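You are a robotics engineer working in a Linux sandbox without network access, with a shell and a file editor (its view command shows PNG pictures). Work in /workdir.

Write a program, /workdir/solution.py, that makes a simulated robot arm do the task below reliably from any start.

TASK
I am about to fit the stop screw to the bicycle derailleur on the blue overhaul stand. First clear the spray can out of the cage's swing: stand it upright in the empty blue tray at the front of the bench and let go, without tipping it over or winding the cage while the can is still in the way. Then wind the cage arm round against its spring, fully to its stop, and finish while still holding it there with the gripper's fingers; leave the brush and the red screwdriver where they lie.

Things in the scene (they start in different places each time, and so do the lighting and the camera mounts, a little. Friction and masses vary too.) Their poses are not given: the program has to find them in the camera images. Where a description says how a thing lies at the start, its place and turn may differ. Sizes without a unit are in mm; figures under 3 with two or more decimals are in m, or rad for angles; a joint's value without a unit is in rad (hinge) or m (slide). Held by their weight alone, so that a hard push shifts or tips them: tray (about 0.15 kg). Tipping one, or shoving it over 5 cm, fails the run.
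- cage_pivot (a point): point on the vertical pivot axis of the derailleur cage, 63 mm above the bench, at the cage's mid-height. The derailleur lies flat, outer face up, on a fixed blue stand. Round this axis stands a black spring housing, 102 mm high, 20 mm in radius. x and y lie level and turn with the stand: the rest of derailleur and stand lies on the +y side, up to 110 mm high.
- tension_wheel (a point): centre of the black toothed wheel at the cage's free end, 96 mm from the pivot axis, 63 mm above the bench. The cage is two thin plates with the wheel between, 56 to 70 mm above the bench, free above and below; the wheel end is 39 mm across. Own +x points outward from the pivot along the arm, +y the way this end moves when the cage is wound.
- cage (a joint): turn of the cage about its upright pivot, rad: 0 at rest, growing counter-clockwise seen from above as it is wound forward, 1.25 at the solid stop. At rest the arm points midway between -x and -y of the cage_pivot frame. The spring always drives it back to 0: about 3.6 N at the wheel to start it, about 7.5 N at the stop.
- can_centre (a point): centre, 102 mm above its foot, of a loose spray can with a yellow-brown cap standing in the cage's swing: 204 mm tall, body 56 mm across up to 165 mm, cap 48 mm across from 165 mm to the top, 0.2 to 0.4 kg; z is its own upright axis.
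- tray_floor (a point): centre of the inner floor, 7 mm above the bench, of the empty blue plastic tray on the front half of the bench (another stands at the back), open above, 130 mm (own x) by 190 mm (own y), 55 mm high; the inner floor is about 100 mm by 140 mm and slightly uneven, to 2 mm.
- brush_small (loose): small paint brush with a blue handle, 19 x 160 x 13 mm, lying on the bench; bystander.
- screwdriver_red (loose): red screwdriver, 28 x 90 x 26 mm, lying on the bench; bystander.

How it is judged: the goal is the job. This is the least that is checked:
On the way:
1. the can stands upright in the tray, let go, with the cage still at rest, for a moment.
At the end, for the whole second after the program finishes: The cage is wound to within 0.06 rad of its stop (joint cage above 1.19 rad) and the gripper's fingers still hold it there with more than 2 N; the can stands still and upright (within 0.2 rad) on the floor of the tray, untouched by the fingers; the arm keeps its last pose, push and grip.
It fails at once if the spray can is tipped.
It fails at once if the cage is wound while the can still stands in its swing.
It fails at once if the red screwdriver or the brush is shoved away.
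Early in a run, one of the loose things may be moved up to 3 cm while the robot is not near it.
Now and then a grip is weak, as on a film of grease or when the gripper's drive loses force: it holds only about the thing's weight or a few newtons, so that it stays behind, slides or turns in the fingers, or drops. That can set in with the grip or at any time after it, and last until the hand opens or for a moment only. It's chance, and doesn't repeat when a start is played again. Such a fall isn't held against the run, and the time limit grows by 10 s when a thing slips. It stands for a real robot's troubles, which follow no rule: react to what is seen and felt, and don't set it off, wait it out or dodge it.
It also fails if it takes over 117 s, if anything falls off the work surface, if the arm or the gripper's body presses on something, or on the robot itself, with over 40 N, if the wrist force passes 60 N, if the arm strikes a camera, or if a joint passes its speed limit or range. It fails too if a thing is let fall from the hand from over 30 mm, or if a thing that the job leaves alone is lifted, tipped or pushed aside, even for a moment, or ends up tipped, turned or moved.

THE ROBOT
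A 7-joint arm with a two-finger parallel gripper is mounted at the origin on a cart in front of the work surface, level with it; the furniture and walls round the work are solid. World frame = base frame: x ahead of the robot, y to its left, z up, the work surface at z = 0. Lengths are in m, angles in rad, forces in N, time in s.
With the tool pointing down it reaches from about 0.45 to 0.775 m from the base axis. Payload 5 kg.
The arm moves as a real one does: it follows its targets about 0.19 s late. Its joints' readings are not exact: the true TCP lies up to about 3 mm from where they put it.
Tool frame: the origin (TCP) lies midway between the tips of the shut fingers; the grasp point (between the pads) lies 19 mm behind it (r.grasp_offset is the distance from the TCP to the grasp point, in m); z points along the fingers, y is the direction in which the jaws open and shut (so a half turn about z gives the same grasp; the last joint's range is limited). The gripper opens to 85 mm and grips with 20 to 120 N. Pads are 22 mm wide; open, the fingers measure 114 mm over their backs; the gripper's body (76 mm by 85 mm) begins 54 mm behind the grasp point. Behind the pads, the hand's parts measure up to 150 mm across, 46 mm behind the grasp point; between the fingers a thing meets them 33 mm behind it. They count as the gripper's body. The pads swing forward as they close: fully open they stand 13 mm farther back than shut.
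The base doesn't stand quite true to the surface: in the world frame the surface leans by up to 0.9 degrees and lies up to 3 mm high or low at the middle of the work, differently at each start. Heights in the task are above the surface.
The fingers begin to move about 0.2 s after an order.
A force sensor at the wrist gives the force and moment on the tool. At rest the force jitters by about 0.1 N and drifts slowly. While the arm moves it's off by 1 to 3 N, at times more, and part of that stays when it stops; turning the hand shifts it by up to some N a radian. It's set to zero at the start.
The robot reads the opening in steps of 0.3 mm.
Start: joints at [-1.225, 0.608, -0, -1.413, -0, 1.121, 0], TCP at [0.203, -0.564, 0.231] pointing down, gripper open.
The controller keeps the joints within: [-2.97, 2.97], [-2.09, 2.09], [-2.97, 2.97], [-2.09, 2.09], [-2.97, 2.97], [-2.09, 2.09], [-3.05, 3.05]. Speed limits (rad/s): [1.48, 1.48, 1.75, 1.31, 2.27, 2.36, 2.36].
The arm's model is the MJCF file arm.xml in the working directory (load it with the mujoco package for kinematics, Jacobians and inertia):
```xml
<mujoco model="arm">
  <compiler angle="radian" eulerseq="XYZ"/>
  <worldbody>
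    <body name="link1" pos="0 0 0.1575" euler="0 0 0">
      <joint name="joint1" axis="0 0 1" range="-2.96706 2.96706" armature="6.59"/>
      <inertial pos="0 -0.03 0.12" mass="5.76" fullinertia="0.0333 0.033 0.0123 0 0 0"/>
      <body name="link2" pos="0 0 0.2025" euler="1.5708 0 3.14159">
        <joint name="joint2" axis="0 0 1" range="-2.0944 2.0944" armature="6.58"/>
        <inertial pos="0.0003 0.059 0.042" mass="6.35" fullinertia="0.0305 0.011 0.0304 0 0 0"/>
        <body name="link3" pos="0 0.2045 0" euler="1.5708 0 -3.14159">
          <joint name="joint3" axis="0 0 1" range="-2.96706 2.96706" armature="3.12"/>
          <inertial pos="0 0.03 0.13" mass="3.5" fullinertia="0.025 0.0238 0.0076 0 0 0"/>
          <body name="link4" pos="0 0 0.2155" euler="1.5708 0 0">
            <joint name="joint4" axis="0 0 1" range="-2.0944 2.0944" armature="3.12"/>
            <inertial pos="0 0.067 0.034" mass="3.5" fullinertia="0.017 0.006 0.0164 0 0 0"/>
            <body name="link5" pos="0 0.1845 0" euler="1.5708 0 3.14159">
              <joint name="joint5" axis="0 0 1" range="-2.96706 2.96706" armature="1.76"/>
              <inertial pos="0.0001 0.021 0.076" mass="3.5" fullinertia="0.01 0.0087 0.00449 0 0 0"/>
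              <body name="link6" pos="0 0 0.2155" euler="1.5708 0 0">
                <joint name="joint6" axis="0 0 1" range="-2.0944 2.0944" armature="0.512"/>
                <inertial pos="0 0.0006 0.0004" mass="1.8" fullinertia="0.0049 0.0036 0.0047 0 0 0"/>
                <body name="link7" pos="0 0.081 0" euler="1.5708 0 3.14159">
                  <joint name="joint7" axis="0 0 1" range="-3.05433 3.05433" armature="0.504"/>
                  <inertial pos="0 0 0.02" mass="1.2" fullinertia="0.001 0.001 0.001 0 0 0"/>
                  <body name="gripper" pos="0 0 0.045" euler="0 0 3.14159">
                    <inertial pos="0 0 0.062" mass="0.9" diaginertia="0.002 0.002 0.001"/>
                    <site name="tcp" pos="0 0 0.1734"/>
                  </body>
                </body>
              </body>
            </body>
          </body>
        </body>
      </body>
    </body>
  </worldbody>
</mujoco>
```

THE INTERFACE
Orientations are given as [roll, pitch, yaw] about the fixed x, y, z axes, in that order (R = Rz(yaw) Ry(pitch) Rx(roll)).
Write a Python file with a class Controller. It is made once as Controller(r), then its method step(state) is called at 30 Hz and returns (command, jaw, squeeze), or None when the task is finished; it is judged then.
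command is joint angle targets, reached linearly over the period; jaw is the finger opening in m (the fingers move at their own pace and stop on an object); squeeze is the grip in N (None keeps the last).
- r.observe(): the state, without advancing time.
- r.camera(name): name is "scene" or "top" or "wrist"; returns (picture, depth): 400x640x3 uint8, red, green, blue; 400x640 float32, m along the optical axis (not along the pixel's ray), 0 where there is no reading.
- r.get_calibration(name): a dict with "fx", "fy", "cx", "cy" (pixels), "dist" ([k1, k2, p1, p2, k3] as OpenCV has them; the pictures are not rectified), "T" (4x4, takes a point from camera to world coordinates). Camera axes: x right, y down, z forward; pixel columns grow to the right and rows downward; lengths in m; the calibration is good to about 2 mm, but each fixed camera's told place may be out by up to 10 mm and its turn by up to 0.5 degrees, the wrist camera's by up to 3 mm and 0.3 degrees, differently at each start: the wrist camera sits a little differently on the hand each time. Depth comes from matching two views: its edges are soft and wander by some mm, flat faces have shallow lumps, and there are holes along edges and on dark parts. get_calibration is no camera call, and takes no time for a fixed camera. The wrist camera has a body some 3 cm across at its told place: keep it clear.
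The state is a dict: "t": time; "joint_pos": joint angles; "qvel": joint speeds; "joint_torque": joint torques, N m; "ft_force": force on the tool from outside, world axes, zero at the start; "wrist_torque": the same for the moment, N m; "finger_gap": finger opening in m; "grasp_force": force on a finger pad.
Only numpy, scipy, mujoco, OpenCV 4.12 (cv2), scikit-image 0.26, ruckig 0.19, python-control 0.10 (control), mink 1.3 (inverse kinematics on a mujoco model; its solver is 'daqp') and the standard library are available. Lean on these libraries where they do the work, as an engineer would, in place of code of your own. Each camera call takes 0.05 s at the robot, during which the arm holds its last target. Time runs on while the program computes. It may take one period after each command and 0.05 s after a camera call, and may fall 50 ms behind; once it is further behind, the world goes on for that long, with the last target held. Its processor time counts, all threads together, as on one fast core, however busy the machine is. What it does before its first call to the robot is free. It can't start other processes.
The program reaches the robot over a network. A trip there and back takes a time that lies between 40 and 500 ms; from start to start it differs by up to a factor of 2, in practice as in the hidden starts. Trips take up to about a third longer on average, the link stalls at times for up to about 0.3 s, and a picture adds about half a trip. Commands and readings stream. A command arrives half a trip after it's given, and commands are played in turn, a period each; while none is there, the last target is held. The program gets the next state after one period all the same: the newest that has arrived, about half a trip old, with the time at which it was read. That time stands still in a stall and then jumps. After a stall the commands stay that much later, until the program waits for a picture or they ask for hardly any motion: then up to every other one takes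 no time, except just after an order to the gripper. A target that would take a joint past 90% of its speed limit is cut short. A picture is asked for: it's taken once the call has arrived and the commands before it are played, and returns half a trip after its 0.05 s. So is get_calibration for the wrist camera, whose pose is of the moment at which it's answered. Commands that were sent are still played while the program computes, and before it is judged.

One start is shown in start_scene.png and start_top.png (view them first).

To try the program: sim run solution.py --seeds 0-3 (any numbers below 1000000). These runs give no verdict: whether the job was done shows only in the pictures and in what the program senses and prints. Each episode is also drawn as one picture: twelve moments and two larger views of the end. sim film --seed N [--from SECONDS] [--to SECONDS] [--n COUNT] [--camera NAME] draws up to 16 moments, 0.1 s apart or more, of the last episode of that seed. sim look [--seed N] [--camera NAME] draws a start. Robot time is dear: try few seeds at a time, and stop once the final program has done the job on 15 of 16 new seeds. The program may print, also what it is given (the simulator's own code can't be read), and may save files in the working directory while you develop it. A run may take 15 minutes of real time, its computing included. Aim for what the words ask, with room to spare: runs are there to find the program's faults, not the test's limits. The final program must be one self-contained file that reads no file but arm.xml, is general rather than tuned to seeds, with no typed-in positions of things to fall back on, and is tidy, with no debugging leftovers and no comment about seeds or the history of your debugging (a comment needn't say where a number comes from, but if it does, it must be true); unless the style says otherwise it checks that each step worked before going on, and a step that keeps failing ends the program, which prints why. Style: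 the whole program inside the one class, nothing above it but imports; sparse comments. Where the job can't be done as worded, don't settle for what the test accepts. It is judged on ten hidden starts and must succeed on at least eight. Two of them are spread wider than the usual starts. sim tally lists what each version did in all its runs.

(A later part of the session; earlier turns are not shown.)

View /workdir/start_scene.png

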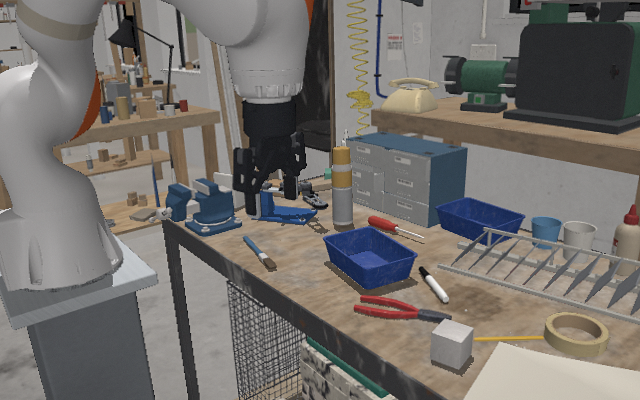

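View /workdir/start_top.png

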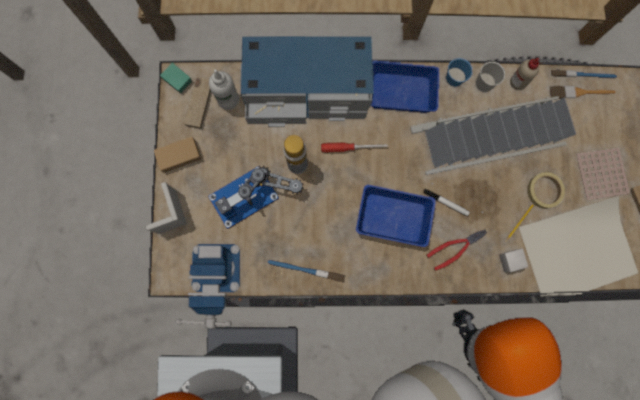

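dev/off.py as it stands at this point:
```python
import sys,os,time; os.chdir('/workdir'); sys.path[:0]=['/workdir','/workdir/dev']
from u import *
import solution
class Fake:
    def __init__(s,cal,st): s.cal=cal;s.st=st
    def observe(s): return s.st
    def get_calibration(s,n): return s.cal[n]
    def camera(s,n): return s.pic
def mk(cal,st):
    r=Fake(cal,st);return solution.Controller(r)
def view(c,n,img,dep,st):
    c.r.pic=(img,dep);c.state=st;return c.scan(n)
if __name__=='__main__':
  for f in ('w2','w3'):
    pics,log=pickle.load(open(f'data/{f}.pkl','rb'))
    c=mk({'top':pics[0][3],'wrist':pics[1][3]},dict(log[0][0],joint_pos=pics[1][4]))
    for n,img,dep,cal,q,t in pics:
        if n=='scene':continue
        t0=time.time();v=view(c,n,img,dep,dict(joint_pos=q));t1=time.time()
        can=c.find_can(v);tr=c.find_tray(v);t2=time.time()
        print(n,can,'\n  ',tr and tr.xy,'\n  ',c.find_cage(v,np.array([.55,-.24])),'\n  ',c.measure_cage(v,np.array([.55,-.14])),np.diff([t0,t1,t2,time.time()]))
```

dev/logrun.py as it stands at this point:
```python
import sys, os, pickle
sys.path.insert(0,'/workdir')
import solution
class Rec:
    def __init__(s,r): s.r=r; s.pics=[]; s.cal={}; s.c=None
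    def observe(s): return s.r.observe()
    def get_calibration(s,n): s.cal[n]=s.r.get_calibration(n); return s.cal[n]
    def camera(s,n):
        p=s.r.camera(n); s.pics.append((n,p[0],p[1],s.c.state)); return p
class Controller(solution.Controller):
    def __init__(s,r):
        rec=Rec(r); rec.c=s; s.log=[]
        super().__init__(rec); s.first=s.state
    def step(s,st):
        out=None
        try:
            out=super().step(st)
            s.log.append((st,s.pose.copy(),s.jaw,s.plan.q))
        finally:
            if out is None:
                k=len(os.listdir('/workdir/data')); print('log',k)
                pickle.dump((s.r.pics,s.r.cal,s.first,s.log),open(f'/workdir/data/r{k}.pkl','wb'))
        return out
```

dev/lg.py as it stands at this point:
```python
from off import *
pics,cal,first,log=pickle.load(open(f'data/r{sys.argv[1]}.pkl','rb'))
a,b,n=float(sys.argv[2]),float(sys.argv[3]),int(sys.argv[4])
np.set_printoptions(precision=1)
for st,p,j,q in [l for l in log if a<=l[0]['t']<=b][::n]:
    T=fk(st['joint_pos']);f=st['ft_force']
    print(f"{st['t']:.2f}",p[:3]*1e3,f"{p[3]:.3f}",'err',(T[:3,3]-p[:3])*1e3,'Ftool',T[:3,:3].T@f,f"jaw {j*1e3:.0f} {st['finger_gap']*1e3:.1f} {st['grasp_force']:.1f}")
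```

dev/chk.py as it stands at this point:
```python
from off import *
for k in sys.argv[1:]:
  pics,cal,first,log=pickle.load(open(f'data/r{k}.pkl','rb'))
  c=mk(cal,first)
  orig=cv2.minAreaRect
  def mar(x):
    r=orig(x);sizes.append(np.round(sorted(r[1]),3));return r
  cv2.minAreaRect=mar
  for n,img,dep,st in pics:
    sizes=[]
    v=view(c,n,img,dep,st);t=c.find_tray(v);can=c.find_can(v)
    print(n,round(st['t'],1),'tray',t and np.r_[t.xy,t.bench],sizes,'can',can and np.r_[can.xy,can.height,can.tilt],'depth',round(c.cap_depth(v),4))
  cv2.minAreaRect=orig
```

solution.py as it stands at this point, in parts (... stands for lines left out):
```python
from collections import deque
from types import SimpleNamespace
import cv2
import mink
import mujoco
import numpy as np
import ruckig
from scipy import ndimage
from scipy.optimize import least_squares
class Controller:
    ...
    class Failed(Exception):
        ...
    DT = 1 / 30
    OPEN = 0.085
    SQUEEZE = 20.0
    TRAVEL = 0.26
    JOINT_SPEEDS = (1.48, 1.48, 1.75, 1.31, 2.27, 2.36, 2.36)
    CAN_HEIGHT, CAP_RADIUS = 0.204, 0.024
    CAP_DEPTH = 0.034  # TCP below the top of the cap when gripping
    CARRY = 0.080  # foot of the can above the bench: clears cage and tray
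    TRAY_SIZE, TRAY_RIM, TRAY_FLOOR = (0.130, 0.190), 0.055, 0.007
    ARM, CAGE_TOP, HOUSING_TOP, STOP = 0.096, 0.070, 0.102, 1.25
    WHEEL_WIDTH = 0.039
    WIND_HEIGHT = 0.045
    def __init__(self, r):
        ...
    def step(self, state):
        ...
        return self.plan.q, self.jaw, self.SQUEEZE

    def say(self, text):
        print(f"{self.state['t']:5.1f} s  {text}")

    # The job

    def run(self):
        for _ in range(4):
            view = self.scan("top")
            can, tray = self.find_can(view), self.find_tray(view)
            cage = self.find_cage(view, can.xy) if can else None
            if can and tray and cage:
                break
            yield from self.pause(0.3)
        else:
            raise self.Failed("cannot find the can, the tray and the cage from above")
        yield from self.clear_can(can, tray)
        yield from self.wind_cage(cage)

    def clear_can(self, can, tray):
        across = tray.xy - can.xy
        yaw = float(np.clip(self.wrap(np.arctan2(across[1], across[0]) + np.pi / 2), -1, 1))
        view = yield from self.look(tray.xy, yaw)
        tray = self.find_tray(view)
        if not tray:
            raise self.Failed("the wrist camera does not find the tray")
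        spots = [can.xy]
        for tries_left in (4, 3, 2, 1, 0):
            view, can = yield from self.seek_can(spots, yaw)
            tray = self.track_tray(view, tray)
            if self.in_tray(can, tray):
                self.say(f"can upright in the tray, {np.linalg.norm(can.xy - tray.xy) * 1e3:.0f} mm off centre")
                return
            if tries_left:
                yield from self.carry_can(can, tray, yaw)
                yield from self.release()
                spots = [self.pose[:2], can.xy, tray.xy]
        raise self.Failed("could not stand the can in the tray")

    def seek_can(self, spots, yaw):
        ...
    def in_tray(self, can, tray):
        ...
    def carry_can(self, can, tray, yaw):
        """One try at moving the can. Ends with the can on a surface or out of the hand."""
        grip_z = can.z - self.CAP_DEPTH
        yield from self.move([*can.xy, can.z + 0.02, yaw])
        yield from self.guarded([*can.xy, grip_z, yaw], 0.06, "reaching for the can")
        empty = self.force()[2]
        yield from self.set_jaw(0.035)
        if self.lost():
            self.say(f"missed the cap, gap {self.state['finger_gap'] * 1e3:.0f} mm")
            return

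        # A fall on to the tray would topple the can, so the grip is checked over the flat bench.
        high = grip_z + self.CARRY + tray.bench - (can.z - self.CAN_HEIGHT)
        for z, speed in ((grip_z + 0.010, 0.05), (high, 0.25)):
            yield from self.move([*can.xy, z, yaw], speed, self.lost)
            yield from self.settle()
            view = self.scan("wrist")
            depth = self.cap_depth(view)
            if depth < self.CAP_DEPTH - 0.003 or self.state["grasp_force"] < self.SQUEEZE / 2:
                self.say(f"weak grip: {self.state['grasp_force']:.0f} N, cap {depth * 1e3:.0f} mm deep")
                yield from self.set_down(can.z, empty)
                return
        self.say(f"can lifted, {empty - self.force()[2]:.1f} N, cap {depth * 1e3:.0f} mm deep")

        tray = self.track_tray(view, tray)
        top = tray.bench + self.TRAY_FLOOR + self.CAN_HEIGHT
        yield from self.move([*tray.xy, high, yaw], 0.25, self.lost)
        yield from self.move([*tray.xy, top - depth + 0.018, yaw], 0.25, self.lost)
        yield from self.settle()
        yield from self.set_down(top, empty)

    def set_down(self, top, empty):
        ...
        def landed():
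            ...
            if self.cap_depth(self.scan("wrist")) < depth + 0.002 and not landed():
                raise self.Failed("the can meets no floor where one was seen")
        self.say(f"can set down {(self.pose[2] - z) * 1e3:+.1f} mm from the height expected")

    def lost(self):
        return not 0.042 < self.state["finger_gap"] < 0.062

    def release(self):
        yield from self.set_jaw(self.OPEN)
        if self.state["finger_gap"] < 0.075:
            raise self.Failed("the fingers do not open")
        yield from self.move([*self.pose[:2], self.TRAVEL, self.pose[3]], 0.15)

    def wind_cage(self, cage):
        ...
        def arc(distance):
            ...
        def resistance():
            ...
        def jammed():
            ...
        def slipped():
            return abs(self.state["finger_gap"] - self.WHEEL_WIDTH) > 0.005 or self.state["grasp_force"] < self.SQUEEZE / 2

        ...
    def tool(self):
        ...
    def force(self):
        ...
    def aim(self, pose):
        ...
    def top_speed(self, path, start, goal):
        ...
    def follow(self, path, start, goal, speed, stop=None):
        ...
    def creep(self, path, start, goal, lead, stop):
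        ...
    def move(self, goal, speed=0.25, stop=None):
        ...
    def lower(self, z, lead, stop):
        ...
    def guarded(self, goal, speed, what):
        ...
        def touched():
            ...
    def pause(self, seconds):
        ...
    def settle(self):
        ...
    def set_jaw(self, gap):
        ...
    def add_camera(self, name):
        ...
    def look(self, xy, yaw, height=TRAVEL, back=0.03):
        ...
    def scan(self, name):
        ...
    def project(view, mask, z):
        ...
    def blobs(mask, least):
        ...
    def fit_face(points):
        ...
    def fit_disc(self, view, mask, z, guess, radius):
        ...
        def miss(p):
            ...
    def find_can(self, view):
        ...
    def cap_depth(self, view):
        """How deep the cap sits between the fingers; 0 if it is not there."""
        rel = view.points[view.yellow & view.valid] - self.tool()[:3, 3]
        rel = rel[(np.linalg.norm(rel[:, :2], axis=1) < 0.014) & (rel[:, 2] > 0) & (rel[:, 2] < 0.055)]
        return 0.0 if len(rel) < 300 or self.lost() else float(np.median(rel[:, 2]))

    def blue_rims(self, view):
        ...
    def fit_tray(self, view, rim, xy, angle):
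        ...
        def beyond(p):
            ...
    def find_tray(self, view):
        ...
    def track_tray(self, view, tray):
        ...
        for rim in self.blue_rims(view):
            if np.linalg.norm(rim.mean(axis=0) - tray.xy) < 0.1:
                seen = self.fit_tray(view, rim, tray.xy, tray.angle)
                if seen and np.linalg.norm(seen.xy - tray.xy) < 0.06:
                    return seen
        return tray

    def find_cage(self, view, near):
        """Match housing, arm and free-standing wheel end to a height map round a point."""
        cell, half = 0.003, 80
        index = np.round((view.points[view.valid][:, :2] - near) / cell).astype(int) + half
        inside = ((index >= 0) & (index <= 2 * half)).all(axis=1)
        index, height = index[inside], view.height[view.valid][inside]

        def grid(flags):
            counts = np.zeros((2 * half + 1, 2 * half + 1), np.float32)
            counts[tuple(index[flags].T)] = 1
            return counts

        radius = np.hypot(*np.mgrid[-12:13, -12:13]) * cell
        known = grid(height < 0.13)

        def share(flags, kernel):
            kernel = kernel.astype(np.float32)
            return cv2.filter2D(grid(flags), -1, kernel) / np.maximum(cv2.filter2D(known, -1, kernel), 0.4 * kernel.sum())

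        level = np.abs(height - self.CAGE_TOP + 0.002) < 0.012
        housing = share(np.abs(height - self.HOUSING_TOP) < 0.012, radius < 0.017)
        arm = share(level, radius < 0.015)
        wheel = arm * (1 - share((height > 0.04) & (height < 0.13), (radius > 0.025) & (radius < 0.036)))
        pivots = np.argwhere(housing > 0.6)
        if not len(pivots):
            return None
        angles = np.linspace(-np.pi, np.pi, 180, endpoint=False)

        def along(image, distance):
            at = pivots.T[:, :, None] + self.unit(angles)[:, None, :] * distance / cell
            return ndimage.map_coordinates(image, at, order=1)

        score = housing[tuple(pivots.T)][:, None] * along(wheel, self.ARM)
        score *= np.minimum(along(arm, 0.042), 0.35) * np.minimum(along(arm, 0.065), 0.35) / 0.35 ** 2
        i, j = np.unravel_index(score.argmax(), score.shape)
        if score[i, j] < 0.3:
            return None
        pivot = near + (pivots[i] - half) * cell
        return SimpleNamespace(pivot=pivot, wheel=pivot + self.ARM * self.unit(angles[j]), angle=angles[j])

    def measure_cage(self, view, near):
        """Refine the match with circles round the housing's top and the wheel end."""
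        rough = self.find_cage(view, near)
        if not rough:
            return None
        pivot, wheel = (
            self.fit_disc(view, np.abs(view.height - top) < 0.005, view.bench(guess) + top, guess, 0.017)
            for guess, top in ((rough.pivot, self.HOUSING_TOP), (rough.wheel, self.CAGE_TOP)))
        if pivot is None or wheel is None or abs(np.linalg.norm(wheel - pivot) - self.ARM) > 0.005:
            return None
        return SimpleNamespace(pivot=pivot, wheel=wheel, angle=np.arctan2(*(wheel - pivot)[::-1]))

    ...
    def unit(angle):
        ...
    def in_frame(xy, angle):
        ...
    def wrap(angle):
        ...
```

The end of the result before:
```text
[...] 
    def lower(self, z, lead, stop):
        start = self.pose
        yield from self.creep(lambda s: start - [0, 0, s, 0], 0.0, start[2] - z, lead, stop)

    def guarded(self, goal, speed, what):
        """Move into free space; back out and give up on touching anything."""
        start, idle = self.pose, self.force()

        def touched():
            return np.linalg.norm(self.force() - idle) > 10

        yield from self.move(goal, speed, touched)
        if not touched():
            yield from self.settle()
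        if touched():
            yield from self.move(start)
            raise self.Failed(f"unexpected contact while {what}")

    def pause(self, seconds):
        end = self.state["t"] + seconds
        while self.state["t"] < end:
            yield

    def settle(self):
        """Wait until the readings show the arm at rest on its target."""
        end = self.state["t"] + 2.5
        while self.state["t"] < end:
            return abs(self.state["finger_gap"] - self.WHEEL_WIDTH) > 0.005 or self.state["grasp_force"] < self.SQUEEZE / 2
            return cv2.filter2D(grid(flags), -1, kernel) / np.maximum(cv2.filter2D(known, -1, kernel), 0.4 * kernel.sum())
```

```bash
cd /workdir; python - <<'E'
s=open('solution.py').read()
def rep(a,b,new):
    global s
    i=s.index(a);j=s.index(b,i);s=s[:i]+new+s[j:]
def sub(a,b):
    global s
    assert s.count(a)==1,a
    s=s.replace(a,b)
rep("    def run(self):","    def clear_can(",'''    def run(self):
        for _ in range(4):
            view = self.scan("top")
            can, tray = self.find_can(view), self.find_tray(view)
            if can and tray:
                break
            yield from self.pause(0.3)
        else:
            raise self.Failed("the top camera does not find the can and the tray")
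        cage = self.find_cage(view, can.xy)
        yield from self.clear_can(can, tray)
        if not cage:
            view = yield from self.look(can.xy, 0.0)
            cage = self.find_cage(view, can.xy)
        if not cage:
            raise self.Failed("the cage is not in sight")
        yield from self.wind_cage(cage)

''')
sub('''        view = yield from self.look(tray.xy, yaw)
        tray = self.find_tray(view)
        if not tray:
            raise self.Failed("the wrist camera does not find the tray")
''','''        for back in (0.03, 0.05, 0.01):
            view = yield from self.look(tray.xy, yaw, back=back)
            seen = self.find_tray(view)
            if seen:
                break
        else:
            raise self.Failed("the wrist camera does not find the tray")
        tray = seen
''')
sub("view.points[view.yellow & view.valid] - self","view.points[view.valid] - self")
sub("(rel[:, 2] < 0.055)","(rel[:, 2] < 0.05)")
sub('''            return abs(self.state["finger_gap"] - self.WHEEL_WIDTH) > 0.005 or self.state["grasp_force"] < self.SQUEEZE / 2
''','''            return abs(self.state["finger_gap"] - self.WHEEL_WIDTH) > 0.005 or self.weak()
''')
sub('''0.003 or self.state["grasp_force"] < self.SQUEEZE / 2:''','''0.003 or self.weak():''')
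sub('''    def release(self):''','''    def weak(self):
        return self.state["grasp_force"] < self.SQUEEZE / 2

    def release(self):''')
sub('''            return cv2.filter2D(grid(flags), -1, kernel) / np.maximum(cv2.filter2D(known, -1, kernel), 0.4 * kernel.sum())
''','''            seen = np.maximum(cv2.filter2D(known, -1, kernel), 0.4 * kernel.sum())
            return cv2.filter2D(grid(flags), -1, kernel) / seen
''')
sub("A fall on to the tray would topple","A fall onto the tray can topple")
open('solution.py','w').write(s)
open('dev/solx.py','w').write(s.replace("        if score[i, j] < 0.3:\n","""        far=np.linalg.norm(pivots-pivots[i],axis=1)[:,None]>6
        print('   score %.2f next %.2f'%(score[i,j],(score*(far|(abs(self.wrap(angles-angles[j]))>.35))).max()),end=' ')
        if score[i, j] < 0.3:\n"""))
E
cd dev; python - <<'E'
from off import *
import solx, off; off.solution=solx
for k in (4,5,6,7,8,10,11,12,13,14,16,17,19):
  pics,cal,first,log=pickle.load(open(f'data/r{k}.pkl','rb'))
  c=mk(cal,first);v=view(c,*pics[0]);can=c.find_can(v);g=c.find_cage(v,can.xy)
  print(k,round(np.degrees(g.angle)),g.pivot,'r=%.3f'%np.linalg.norm(g.wheel),end='')
  if len(pics)>1:
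    v=view(c,*pics[-1]);m=c.measure_cage(v,g.pivot);print(m and (m.pivot-g.pivot,round(np.linalg.norm(m.wheel-m.pivot),4)),[round(c.cap_depth(view(c,*p)),4) for p in pics[3:6]])
  else: print()
E
```

```text
   score 0.87 next 0.42 4 -142 [ 0.6082 -0.1102] r=0.559   score 0.81 next 0.56 (array([-0.0067, -0.0045]), np.float64(0.0929)) [0.034, 0.034, 0.0]
   score 0.41 next 0.22 5 -140 [ 0.4915 -0.1138] r=0.453
   score 0.50 next 0.13 6 -136 [ 0.5587 -0.1382] r=0.531   score 0.76 next 0.54 (array([ 0.0082, -0.0074]), np.float64(0.0938)) [0.0343, 0.0342, 0.0343]
   score 0.81 next 0.26 7 -146 [ 0.5844 -0.1846] r=0.558   score 0.81 next 0.60 (array([-0.003 ,  0.0053]), np.float64(0.0931)) [0.0342, 0.0341, 0.0341]
   score 0.85 next 0.20 8 -122 [ 0.6179 -0.1712] r=0.621   score 0.80 next 0.54 (array([-0.0069, -0.0059]), np.float64(0.0933)) [0.0339, 0.0339, 0.0339]
   score 0.36 next 0.19 10 -148 [ 0.4504 -0.2095] r=0.452   score 0.82 next 0.59 (array([0.0041, 0.0024]), np.float64(0.0934)) [0.0341, 0.034, 0.0341]
   score 0.67 next 0.11 11 -152 [ 0.6476 -0.1495] r=0.595   score 0.80 next 0.55 (array([ 0.0054, -0.0001]), np.float64(0.0931)) [0.0243, 0.0, 0.0342]
   score 0.65 next 0.33 12 -148 [ 0.6181 -0.1331] r=0.567   score 0.82 next 0.54 (array([0.0062, 0.0042]), np.float64(0.0934)) [0.0244, 0.0, 0.0341]
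   score 0.83 next 0.16 13 -112 [ 0.5958 -0.146 ] r=0.607   score 0.82 next 0.58 (array([0.0019, 0.0016]), np.float64(0.0933)) [0.0339, 0.0, 0.0]
   score 0.62 next 0.30 14 -124 [ 0.5842 -0.0687] r=0.551   score 0.78 next 0.54 (array([-0.0065, -0.0009]), np.float64(0.0941)) [0.0342, 0.0, 0.0]
   score 0.69 next 0.09 16 -146 [ 0.536  -0.1178] r=0.488   score 0.64 next 0.38 (array([-0.0029, -0.0093]), np.float64(0.0923)) [0.0338, 0.0337, 0.0]
   score 0.80 next 0.42 17 -142 [ 0.5224 -0.1558] r=0.496   score 0.79 next 0.55 (array([ 0.0091, -0.0017]), np.float64(0.0931)) [0.034, 0.0339, 0.0339]
   score 0.75 next 0.09 19 -158 [ 0.6122 -0.1551] r=0.557   score 0.80 next 0.58 (array([-0.0019, -0.0093]), np.float64(0.0933)) [0.0339, 0.0339, 0.0339]
```

```bash
cd /workdir/dev; python - <<'E'
from off import *
out=[]
for k in (6,8,10,13):
  pics,cal,first,log=pickle.load(open(f'data/r{k}.pkl','rb'))
  c=mk(cal,first);v=view(c,*pics[0]);can=c.find_can(v);g=c.find_cage(v,can.xy)
  v=view(c,*pics[-1]);m=c.measure_cage(v,g.pivot);im=pics[-1][1][...,::-1].copy()
  im=cv2.resize(im,None,fx=3,fy=3)
  for p,top in ((m.pivot,.102),(m.wheel,.07)):
    z=v.bench(p)+top;xy=c.project(v,np.ones((400,640),bool),z).reshape(400,640,2);d=np.linalg.norm(xy-p,axis=-1)
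    i,j=np.unravel_index(d.argmin(),d.shape);cv2.drawMarker(im,(3*j+1,3*i+1),(0,0,255),0,16,1)
    mask=cv2.resize((np.abs(v.height-top)<.005).astype(np.uint8)*(d<.03),None,fx=3,fy=3,interpolation=0)
    cv2.drawContours(im,cv2.findContours(mask,cv2.RETR_EXTERNAL,1)[0],-1,(0,255,0),1)
  out.append(im[50:900,760:1180])
cv2.imwrite('pics/a.png',np.hstack(out))
E
```

View /workdir/pics/a.png

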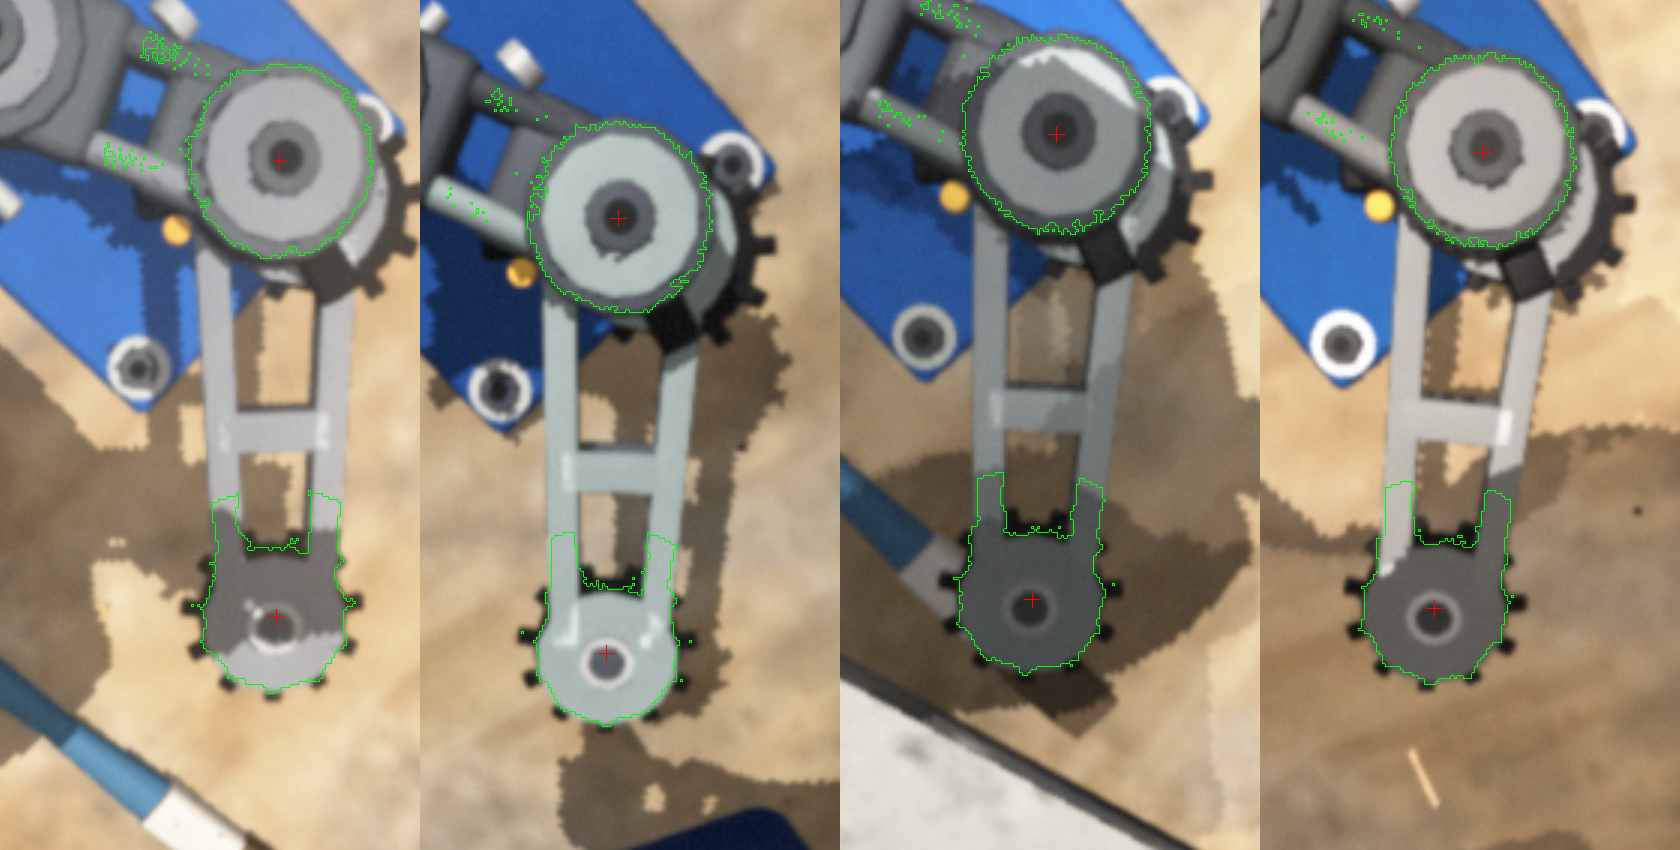

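```bash
cd /workdir; python - <<'E'
s=open('solution.py').read()
def sub(a,b):
    global s
    assert s.count(a)==1,a
    s=s.replace(a,b)
sub("- self.ARM) > 0.005","- self.ARM) > 0.007")
sub("def find_cage(self, view, near):","def find_cage(self, view, near, within=0.19):")
sub("to a height map round a point.","to a height map; the pivot must lie near a point.")
sub("        pivots = np.argwhere(housing > 0.6)\n","        pivots = np.argwhere(housing > 0.5)\n        pivots = pivots[np.linalg.norm(pivots - half, axis=1) * cell < within]\n")
sub("rough = self.find_cage(view, near)","rough = self.find_cage(view, near, 0.06)")
sub("cell, half = 0.003, 80","cell, half = 0.003, 90")
open('solution.py','w').write(s)
E
sim run solution.py --seeds 100-103
```

```text
seed 100: ran (45.93 s, 0.07 s of it while the program computed)
  peaks (forces smoothed over 0.04 s; joint_speed as a share of its limit): {'wrist_N': 26.24, 'joint_speed': 0.47}
  printed:
     13.3 s  can lifted, 3.9 N, cap 34 mm deep
     20.8 s  can set down -1.8 mm from the height expected
     24.2 s  can upright in the tray, 8 mm off centre
     44.3 s  cage held at its stop: hand turned 1.297 rad, 11.0 N on the stop, grip 24 N
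seed 101: ran (46.43 s, 0.24 s of it while the program computed)
  peaks (forces smoothed over 0.04 s; joint_speed as a share of its limit): {'wrist_N': 39.77, 'joint_speed': 0.34}
  printed:
     14.7 s  can lifted, 3.2 N, cap 34 mm deep
     24.4 s  can set down -3.1 mm from the height expected
     27.8 s  can upright in the tray, 9 mm off centre
     44.8 s  cage held at its stop: hand turned 1.210 rad, 5.3 N on the stop, grip 26 N
seed 102: ran (54.41 s, 0.14 s of it while the program computed)
  peaks (forces smoothed over 0.04 s; joint_speed as a share of its limit): {'wrist_N': 22.71, 'joint_speed': 0.55}
  printed:
     16.4 s  can lifted, 3.9 N, cap 34 mm deep
     26.6 s  can set down -2.0 mm from the height expected
     30.4 s  can upright in the tray, 7 mm off centre
     52.6 s  cage held at its stop: hand turned 1.265 rad, 9.9 N on the stop, grip 24 N
seed 103: ran (54.87 s, 0.3 s of it while the program computed)
  peaks (forces smoothed over 0.04 s; joint_speed as a share of its limit): {'wrist_N': 21.27, 'joint_speed': 0.29}
  printed:
     16.3 s  can lifted, 2.6 N, cap 34 mm deep
     26.7 s  can set down -2.3 mm from the height expected
     30.5 s  can upright in the tray, 9 mm off centre
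     53.0 s  cage held at its stop: hand turned 1.278 rad, 9.2 N on the stop, grip 24 N
seed 100 drawn, picture: /workdir/pics/film_24_100.png
seed 101 drawn, picture: /workdir/pics/film_24_101.png
seed 102 drawn, picture: /workdir/pics/film_24_102.png
seed 103 drawn, picture: /workdir/pics/film_24_103.png
4 run
```

View /workdir/pics/film_24_101.png

```bash
cd /workdir; sim run dev/logrun.py --seeds 101; cd dev; python lg.py 20 31 60 8
```

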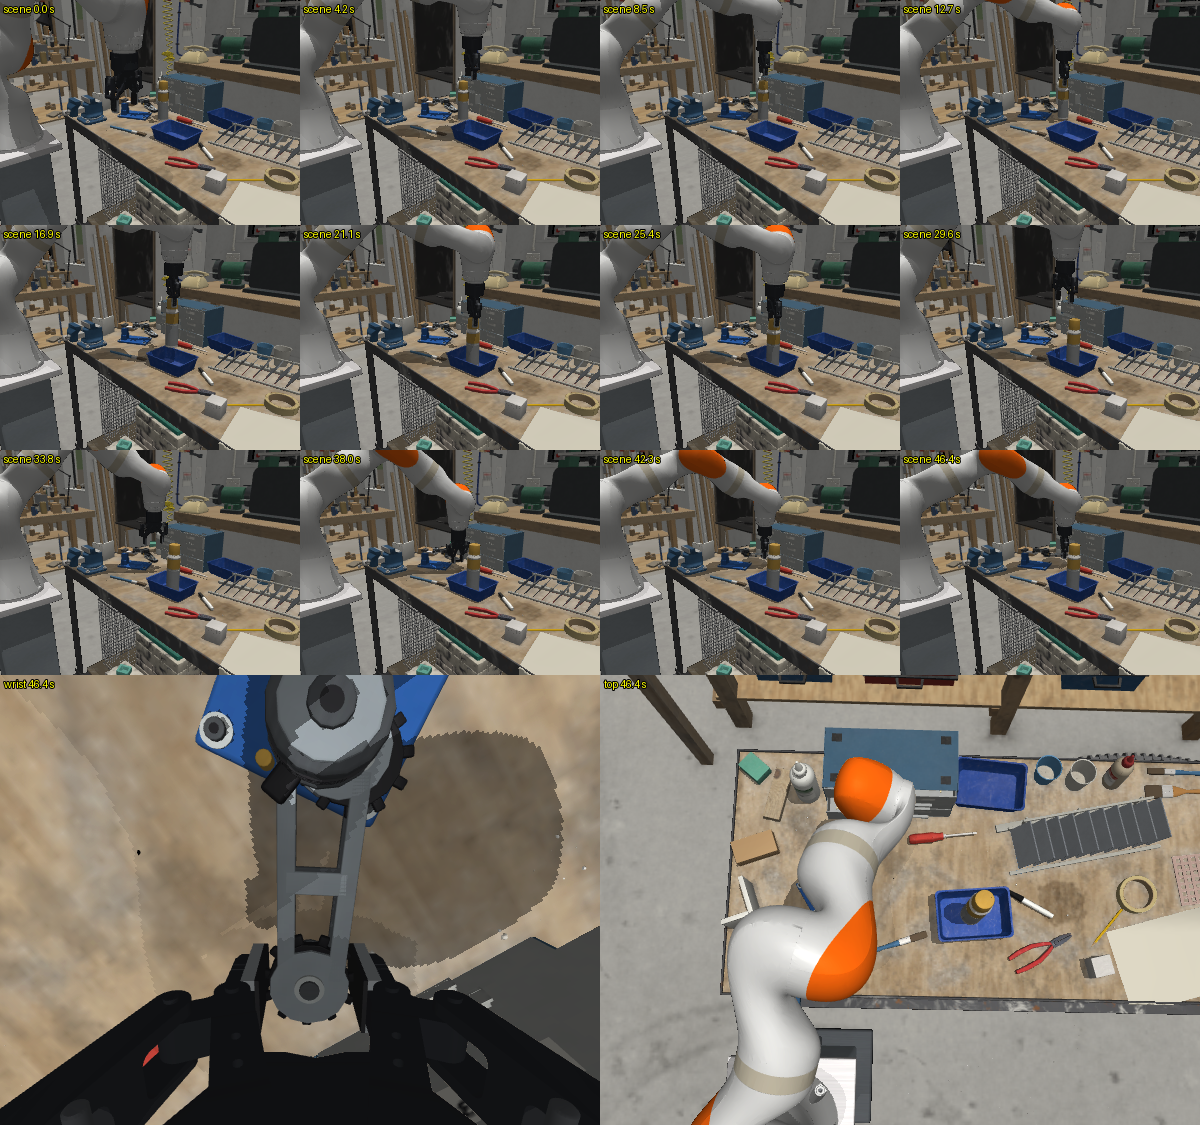

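```text
seed 101: ran (46.63 s, 0.15 s of it while the program computed)
  peaks (forces smoothed over 0.04 s; joint_speed as a share of its limit): {'wrist_N': 38.57, 'joint_speed': 0.34}
  printed:
     14.7 s  can lifted, 3.2 N, cap 34 mm deep
     24.4 s  can set down -3.1 mm from the height expected
     27.8 s  can upright in the tray, 9 mm off centre
     45.0 s  cage held at its stop: hand turned 1.208 rad, 4.2 N on the stop, grip 26 N
    log 20
seed 101 drawn, picture: /workdir/pics/film_25_101.png
1 run
31.00 [ 603.9 -222.4  219.9] 1.326 err [ -8.5 -17.5  40.1] Ftool [-3.8  1.6  0.5] jaw 85 84.9 0.0
31.26 [ 605.1 -217.5  156.6] 1.326 err [ -2.9  -9.7 103.4] Ftool [-3.2  0.9  0.3] jaw 85 84.9 0.0
31.50 [ 605.5 -215.8  135. ] 1.326 err [ -2.1  -9.  113.3] Ftool [-4.8  1.2 -2.3] jaw 85 84.9 0.0
31.77 [ 605.5 -215.8  135. ] 1.326 err [-0.7 -5.  62.1] Ftool [-4.4  1.2 -1. ] jaw 85 84.9 0.0
32.06 [ 605.5 -215.8  135. ] 1.326 err [-0.1 -0.8 10.2] Ftool [-4.3  0.9  1.4] jaw 85 84.9 0.0
32.31 [ 605.5 -215.8  135. ] 1.326 err [-0.  -0.1  0.9] Ftool [-3.6  1.   0.1] jaw 85 84.9 0.0
32.54 [ 605.5 -215.8  135. ] 1.326 err [-0.  -0.1  0.1] Ftool [-3.7  1.  -0.2] jaw 85 84.9 0.0
33.49 [ 606.4 -219.9  116.7] 1.349 err [-0.8  4.2 18.3] Ftool [-3.8  1.2 -0.1] jaw 75 84.9 0.0
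33.77 [ 607.7 -226.6   87.4] 1.386 err [-2.2 10.8 47.5] Ftool [-3.6  1.2 -0.5] jaw 75 84.9 0.0
34.02 [ 607.7 -226.7   83. ] 1.387 err [-1.5  8.  39.5] Ftool [-3.7  0.7  0.2] jaw 75 74.9 0.0
34.24 [ 607.7 -226.7   72.3] 1.387 err [-0.6  3.1 28.5] Ftool [-4.   0.8  0.9] jaw 75 74.9 0.0
34.58 [ 607.7 -226.7   61.7] 1.387 err [ 0.   0.1 23.2] Ftool [-4.   1.1 -0.1] jaw 75 74.9 0.0
34.81 [ 607.7 -226.7   51. ] 1.387 err [ 0.   0.  25.1] Ftool [-3.8  1.1 -0.5] jaw 75 74.9 0.0
35.07 [ 607.7 -226.7   46.8] 1.387 err [ 0.  0. 19.] Ftool [-4.   1.  -0.2] jaw 75 74.9 0.0
35.38 [ 607.7 -226.7   46.8] 1.387 err [-0.   0.   6.8] Ftool [-4.4  1.2 -0.3] jaw 75 74.9 0.0
35.60 [ 607.7 -226.7   46.8] 1.387 err [-0.   0.   1.2] Ftool [-3.8  1.2  0.1] jaw 75 74.9 0.0
35.91 [ 607.7 -226.7   46.8] 1.387 err [ 0.  -0.   0.1] Ftool [-3.7  0.9 -0.1] jaw 44 74.9 0.0
36.17 [ 607.7 -226.7   46.8] 1.387 err [-0.  -0.1  0. ] Ftool [-3.9  0.9 -0. ] jaw 44 74.9 0.0
36.44 [ 607.7 -226.7   46.8] 1.387 err [-0. -0. -0.] Ftool [-3.7  1.  -0. ] jaw 44 74.9 0.0
36.71 [ 607.7 -226.7   46.8] 1.387 err [-0.2 -0.  -0. ] Ftool [-4.  -2.8 -3.8] jaw 44 44.2 1.9
36.93 [ 608.9 -227.    46.9] 1.399 err [-1.4  0.2  0. ] Ftool [-4.  -2.6 -3.3] jaw 44 44.2 1.8
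37.19 [ 616.8 -228.    47. ] 1.482 err [-9.3  1.3 -0.1] Ftool [-4.1 -2.7 -3.4] jaw 44 44.2 1.8
37.47 [ 624.8 -228.4   47.1] 1.566 err [-16.9   1.6  -0.3] Ftool [-3.7 -3.3 -3.4] jaw 44 44.2 1.9
37.77 [ 632.8 -228.1   47.3] 1.649 err [-18.2   0.3  -0.3] Ftool [-4.3 -3.6 -3.3] jaw 44 44.2 2.1
38.03 [ 640.7 -227.1   47.4] 1.732 err [-18.6  -1.3  -0.2] Ftool [-4.9 -4.4 -4.1] jaw 44 44.2 2.3
38.31 [ 648.5 -225.5   47.5] 1.816 err [-18.2  -2.9  -0.2] Ftool [-6.  -4.6 -4.3] jaw 44 44.2 2.5
38.58 [ 656.2 -223.3   47.6] 1.899 err [-17.7  -4.4  -0.2] Ftool [-6.1 -4.9 -4.6] jaw 44 44.2 2.7
38.77 [ 663.7 -220.4   47.7] 1.982 err [-19.5  -6.4  -0.2] Ftool [-7.  -5.4 -4.5] jaw 44 44.2 2.9
39.10 [ 670.9 -216.9   47.8] 2.066 err [-17.2  -7.7  -0.1] Ftool [-8.2 -6.5 -4.9] jaw 44 44.2 3.2
39.38 [ 677.7 -212.8   47.8] 2.149 err [-16.3  -9.1   0. ] Ftool [-9.1 -7.2 -5.1] jaw 44 44.2 3.4
39.58 [ 684.3 -208.1   47.9] 2.232 err [-17.1 -11.3   0. ] Ftool [-9.5 -7.2 -5.2] jaw 44 44.2 3.6
39.91 [ 690.4 -203.    48. ] 2.316 err [-14.6 -11.9   0.1] Ftool [-10.6  -8.2  -4.8] jaw 44 44.2 3.8
40.15 [ 696.  -197.3   48. ] 2.399 err [-14.2 -13.6   0.1] Ftool [-11.7  -8.8  -4.4] jaw 44 44.2 4.1
40.44 [ 701.2 -191.2   48. ] 2.482 err [-12.4 -14.4   0.2] Ftool [-12.6  -9.6  -3.4] jaw 44 44.2 4.4
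40.72 [ 704.  -187.3   48. ] 2.533 err [ -9.3 -12.7   0.3] Ftool [-12.  -10.9  -3.8] jaw 44 44.2 4.6
40.98 [ 704.  -187.3   48. ] 2.533 err [-5.3 -7.   0. ] Ftool [  2.8 -27.3  -7.8] jaw 44 44.2 4.8
41.25 [ 704.  -187.3   48. ] 2.533 err [-2.5 -2.3 -0.2] Ftool [ 16.1 -32.2 -11.1] jaw 44 44.2 4.9
41.51 [ 704.  -187.3   48. ] 2.533 err [-2.  -1.2 -0.3] Ftool [ 18.5 -29.6 -10.5] jaw 44 44.2 5.0
41.76 [ 704.  -187.3   48. ] 2.533 err [-2.  -1.1 -0.3] Ftool [ 18.7 -29.2 -10.7] jaw 25 44.2 4.9
42.03 [ 704.  -187.3   48. ] 2.533 err [-2.  -1.2 -0.3] Ftool [ 18.8 -29.4 -10.7] jaw 25 44.2 4.9
42.28 [ 704.  -187.3   48. ] 2.533 err [-1.8 -1.2 -0.3] Ftool [  6.6 -23.4  -7.5] jaw 25 41.7 4.0
42.54 [ 704.2 -187.    48. ] 2.536 err [-1.5 -1.4  0.1] Ftool [ 12.1 -24.4 -13.5] jaw 25 37.6 25.6
42.83 [ 704.7 -186.3   48. ] 2.545 err [-2.1 -2.2  0.1] Ftool [ 12.  -24.4 -13.6] jaw 25 37.6 25.6
43.11 [ 704.7 -186.2   48. ] 2.546 err [-2. -2.  0.] Ftool [ 12.2 -24.6 -12.3] jaw 25 37.6 25.8
43.33 [ 705.  -185.8   48. ] 2.551 err [-2.  -2.1 -0.1] Ftool [ 12.7 -26.3 -13.1] jaw 25 37.6 25.8
43.62 [ 705.2 -185.5   48. ] 2.555 err [-2.  -2.1  0. ] Ftool [ 12.6 -26.6 -12.6] jaw 25 37.6 25.8
43.91 [ 705.5 -185.2   48. ] 2.559 err [-2.  -2.1  0. ] Ftool [ 14.5 -26.8 -14.3] jaw 25 37.6 25.7
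44.18 [ 705.7 -184.8   48. ] 2.563 err [-2.  -2.1  0. ] Ftool [ 14.1 -27.5 -14.3] jaw 25 37.6 25.6
44.45 [ 705.7 -184.8   48. ] 2.564 err [-1.8 -1.7  0. ] Ftool [ 15.5 -26.4 -14.1] jaw 25 37.6 25.8
44.71 [ 705.7 -184.8   48. ] 2.564 err [-1.6 -1.5  0. ] Ftool [ 15.3 -28.4 -15.1] jaw 25 37.6 25.6
44.98 [ 705.7 -184.8   48. ] 2.564 err [-1.5 -1.4  0.1] Ftool [ 14.9 -28.4 -15. ] jaw 25 37.6 25.6
```

```bash
cd /workdir/dev; python - <<'E'
from off import *
pics,cal,first,log=pickle.load(open(f'data/r20.pkl','rb'))
c=mk(cal,first);v=view(c,*pics[0]);can=c.find_can(v);g=c.find_cage(v,can.xy)
ims=[]
for p in (pics[2],pics[4],pics[-1]):
    v=view(c,*p);P=v.points.copy();P[...,2]=np.nan_to_num(v.height)
    ims.append(cv2.resize(ortho(P,p[1],v.valid,.5,.85,-.35,.05,.002,.2),None,fx=3,fy=3,interpolation=0))
    q=P[v.valid];q=q[(q[:,0]>.7)&(abs(q[:,1]+.15)<.06)]
    print([(z,round(float(np.percentile(q[abs(q[:,2]-z)<.005,0],1)),3)) for z in np.arange(.02,.2,.01).round(2) if (abs(q[:,2]-z)<.005).sum()>20])
cv2.imwrite('pics/a.png',np.vstack(ims))
for k in (6,8,10,13,20):
  pics,cal,first,log=pickle.load(open(f'data/r{k}.pkl','rb'))
  c=mk(cal,first);v=view(c,*pics[0]);can=c.find_can(v);g=c.find_cage(v,can.xy)
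  v=view(c,*pics[-1]);m=c.measure_cage(v,g.pivot);print(m.pivot,np.degrees(m.angle))
  uv=c.in_frame(c.project(v,np.abs(v.height-.07)<.005,v.bench(m.wheel)+.07)-m.pivot,m.angle);uv=uv[abs(uv[:,1])<.03]
  print([(r,np.round(np.percentile(uv[abs(uv[:,0]-r/1e3)<.002,1],[0.5,99.5])*1e3,1).tolist()) for r in (40,50,60,70,80)])
  uv=c.in_frame(v.points[v.valid][:,:2]-m.pivot,m.angle);h=v.height[v.valid]
  print('  max radial by height',[(z,round(float(uv[(abs(h-z)<.005)&(abs(uv[:,1])<.06)&(uv[:,0]<.06)&((abs(uv[:,1]-.002)>.02)|(z>.075)),0].max(initial=0))*1e3)) for z in (.05,.06,.07,.08,.09,.1)])
E
```

View /workdir/pics/a.png

```text
[(np.float64(0.03), 0.739), (np.float64(0.06), 0.736), (np.float64(0.07), 0.745), (np.float64(0.08), 0.735), (np.float64(0.09), 0.743), (np.float64(0.1), 0.742), (np.float64(0.11), 0.742), (np.float64(0.12), 0.743), (np.float64(0.13), 0.77), (np.float64(0.14), 0.768), (np.float64(0.15), 0.768), (np.float64(0.16), 0.777), (np.float64(0.17), 0.776), (np.float64(0.18), 0.777), (np.float64(0.19), 0.778)]
[(np.float64(0.02), 0.734), (np.float64(0.04), 0.735), (np.float64(0.06), 0.734), (np.float64(0.07), 0.744), (np.float64(0.08), 0.735), (np.float64(0.09), 0.743), (np.float64(0.1), 0.743), (np.float64(0.11), 0.744), (np.float64(0.12), 0.744), (np.float64(0.13), 0.77), (np.float64(0.14), 0.768), (np.float64(0.15), 0.768), (np.float64(0.16), 0.777), (np.float64(0.17), 0.776), (np.float64(0.18), 0.777), (np.float64(0.19), 0.779)]
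[(np.float64(0.02), 0.765), (np.float64(0.04), 0.754), (np.float64(0.05), 0.749), (np.float64(0.06), 0.743), (np.float64(0.07), 0.743), (np.float64(0.08), 0.735), (np.float64(0.09), 0.735), (np.float64(0.1), 0.743), (np.float64(0.11), 0.743), (np.float64(0.12), 0.744), (np.float64(0.13), 0.743)]
[ 0.5669 -0.1456] -133.73237557958254
[(40, [-13.5, 16.4]), (50, [-13.2, 15.7]), (60, [-12.9, 14.4]), (70, [-13.2, 14.5]), (80, [-13.4, 14.5])]
  max radial by height [(0.05, 25), (0.06, 24), (0.07, 21), (0.08, 26), (0.09, 17), (0.1, 16)]
[ 0.611  -0.1771] -123.49543772339307
[(40, [-13.8, 15.9]), (50, [-13.7, 15.7]), (60, [-12.9, 14.8]), (70, [-12.8, 13.9]), (80, [-14.1, 14.9])]
  max radial by height [(0.05, 25), (0.06, 24), (0.07, 18), (0.08, 25), (0.09, 17), (0.1, 16)]
[ 0.4544 -0.207 ] -150.71108014854866
[(40, [-13.6, 16.7]), (50, [-13.2, 15.5]), (60, [-12.9, 15.4]), (70, [-12.6, 14.6]), (80, [-14.2, 14.7])]
  max radial by height [(0.05, 23), (0.06, 23), (0.07, 21), (0.08, 24), (0.09, 17), (0.1, 16)]
[ 0.5977 -0.1444] -117.54303759728592
[(40, [-13.9, 16.2]), (50, [-13.2, 15.4]), (60, [-13.8, 14.7]), (70, [-13.0, 14.2]), (80, [-14.1, 14.6])]
  max radial by height [(0.05, 23), (0.06, 23), (0.07, 23), (0.08, 25), (0.09, 17), (0.1, 16)]
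[ 0.6253 -0.1324] -102.3367733948257
[(40, [-13.8, 16.0]), (50, [-13.8, 16.0]), (60, [-13.2, 14.6]), (70, [-12.9, 13.9]), (80, [-14.0, 14.6])]
  max radial by height [(0.05, 25), (0.06, 24), (0.07, 22), (0.08, 25), (0.09, 17), (0.1, 16)]
```

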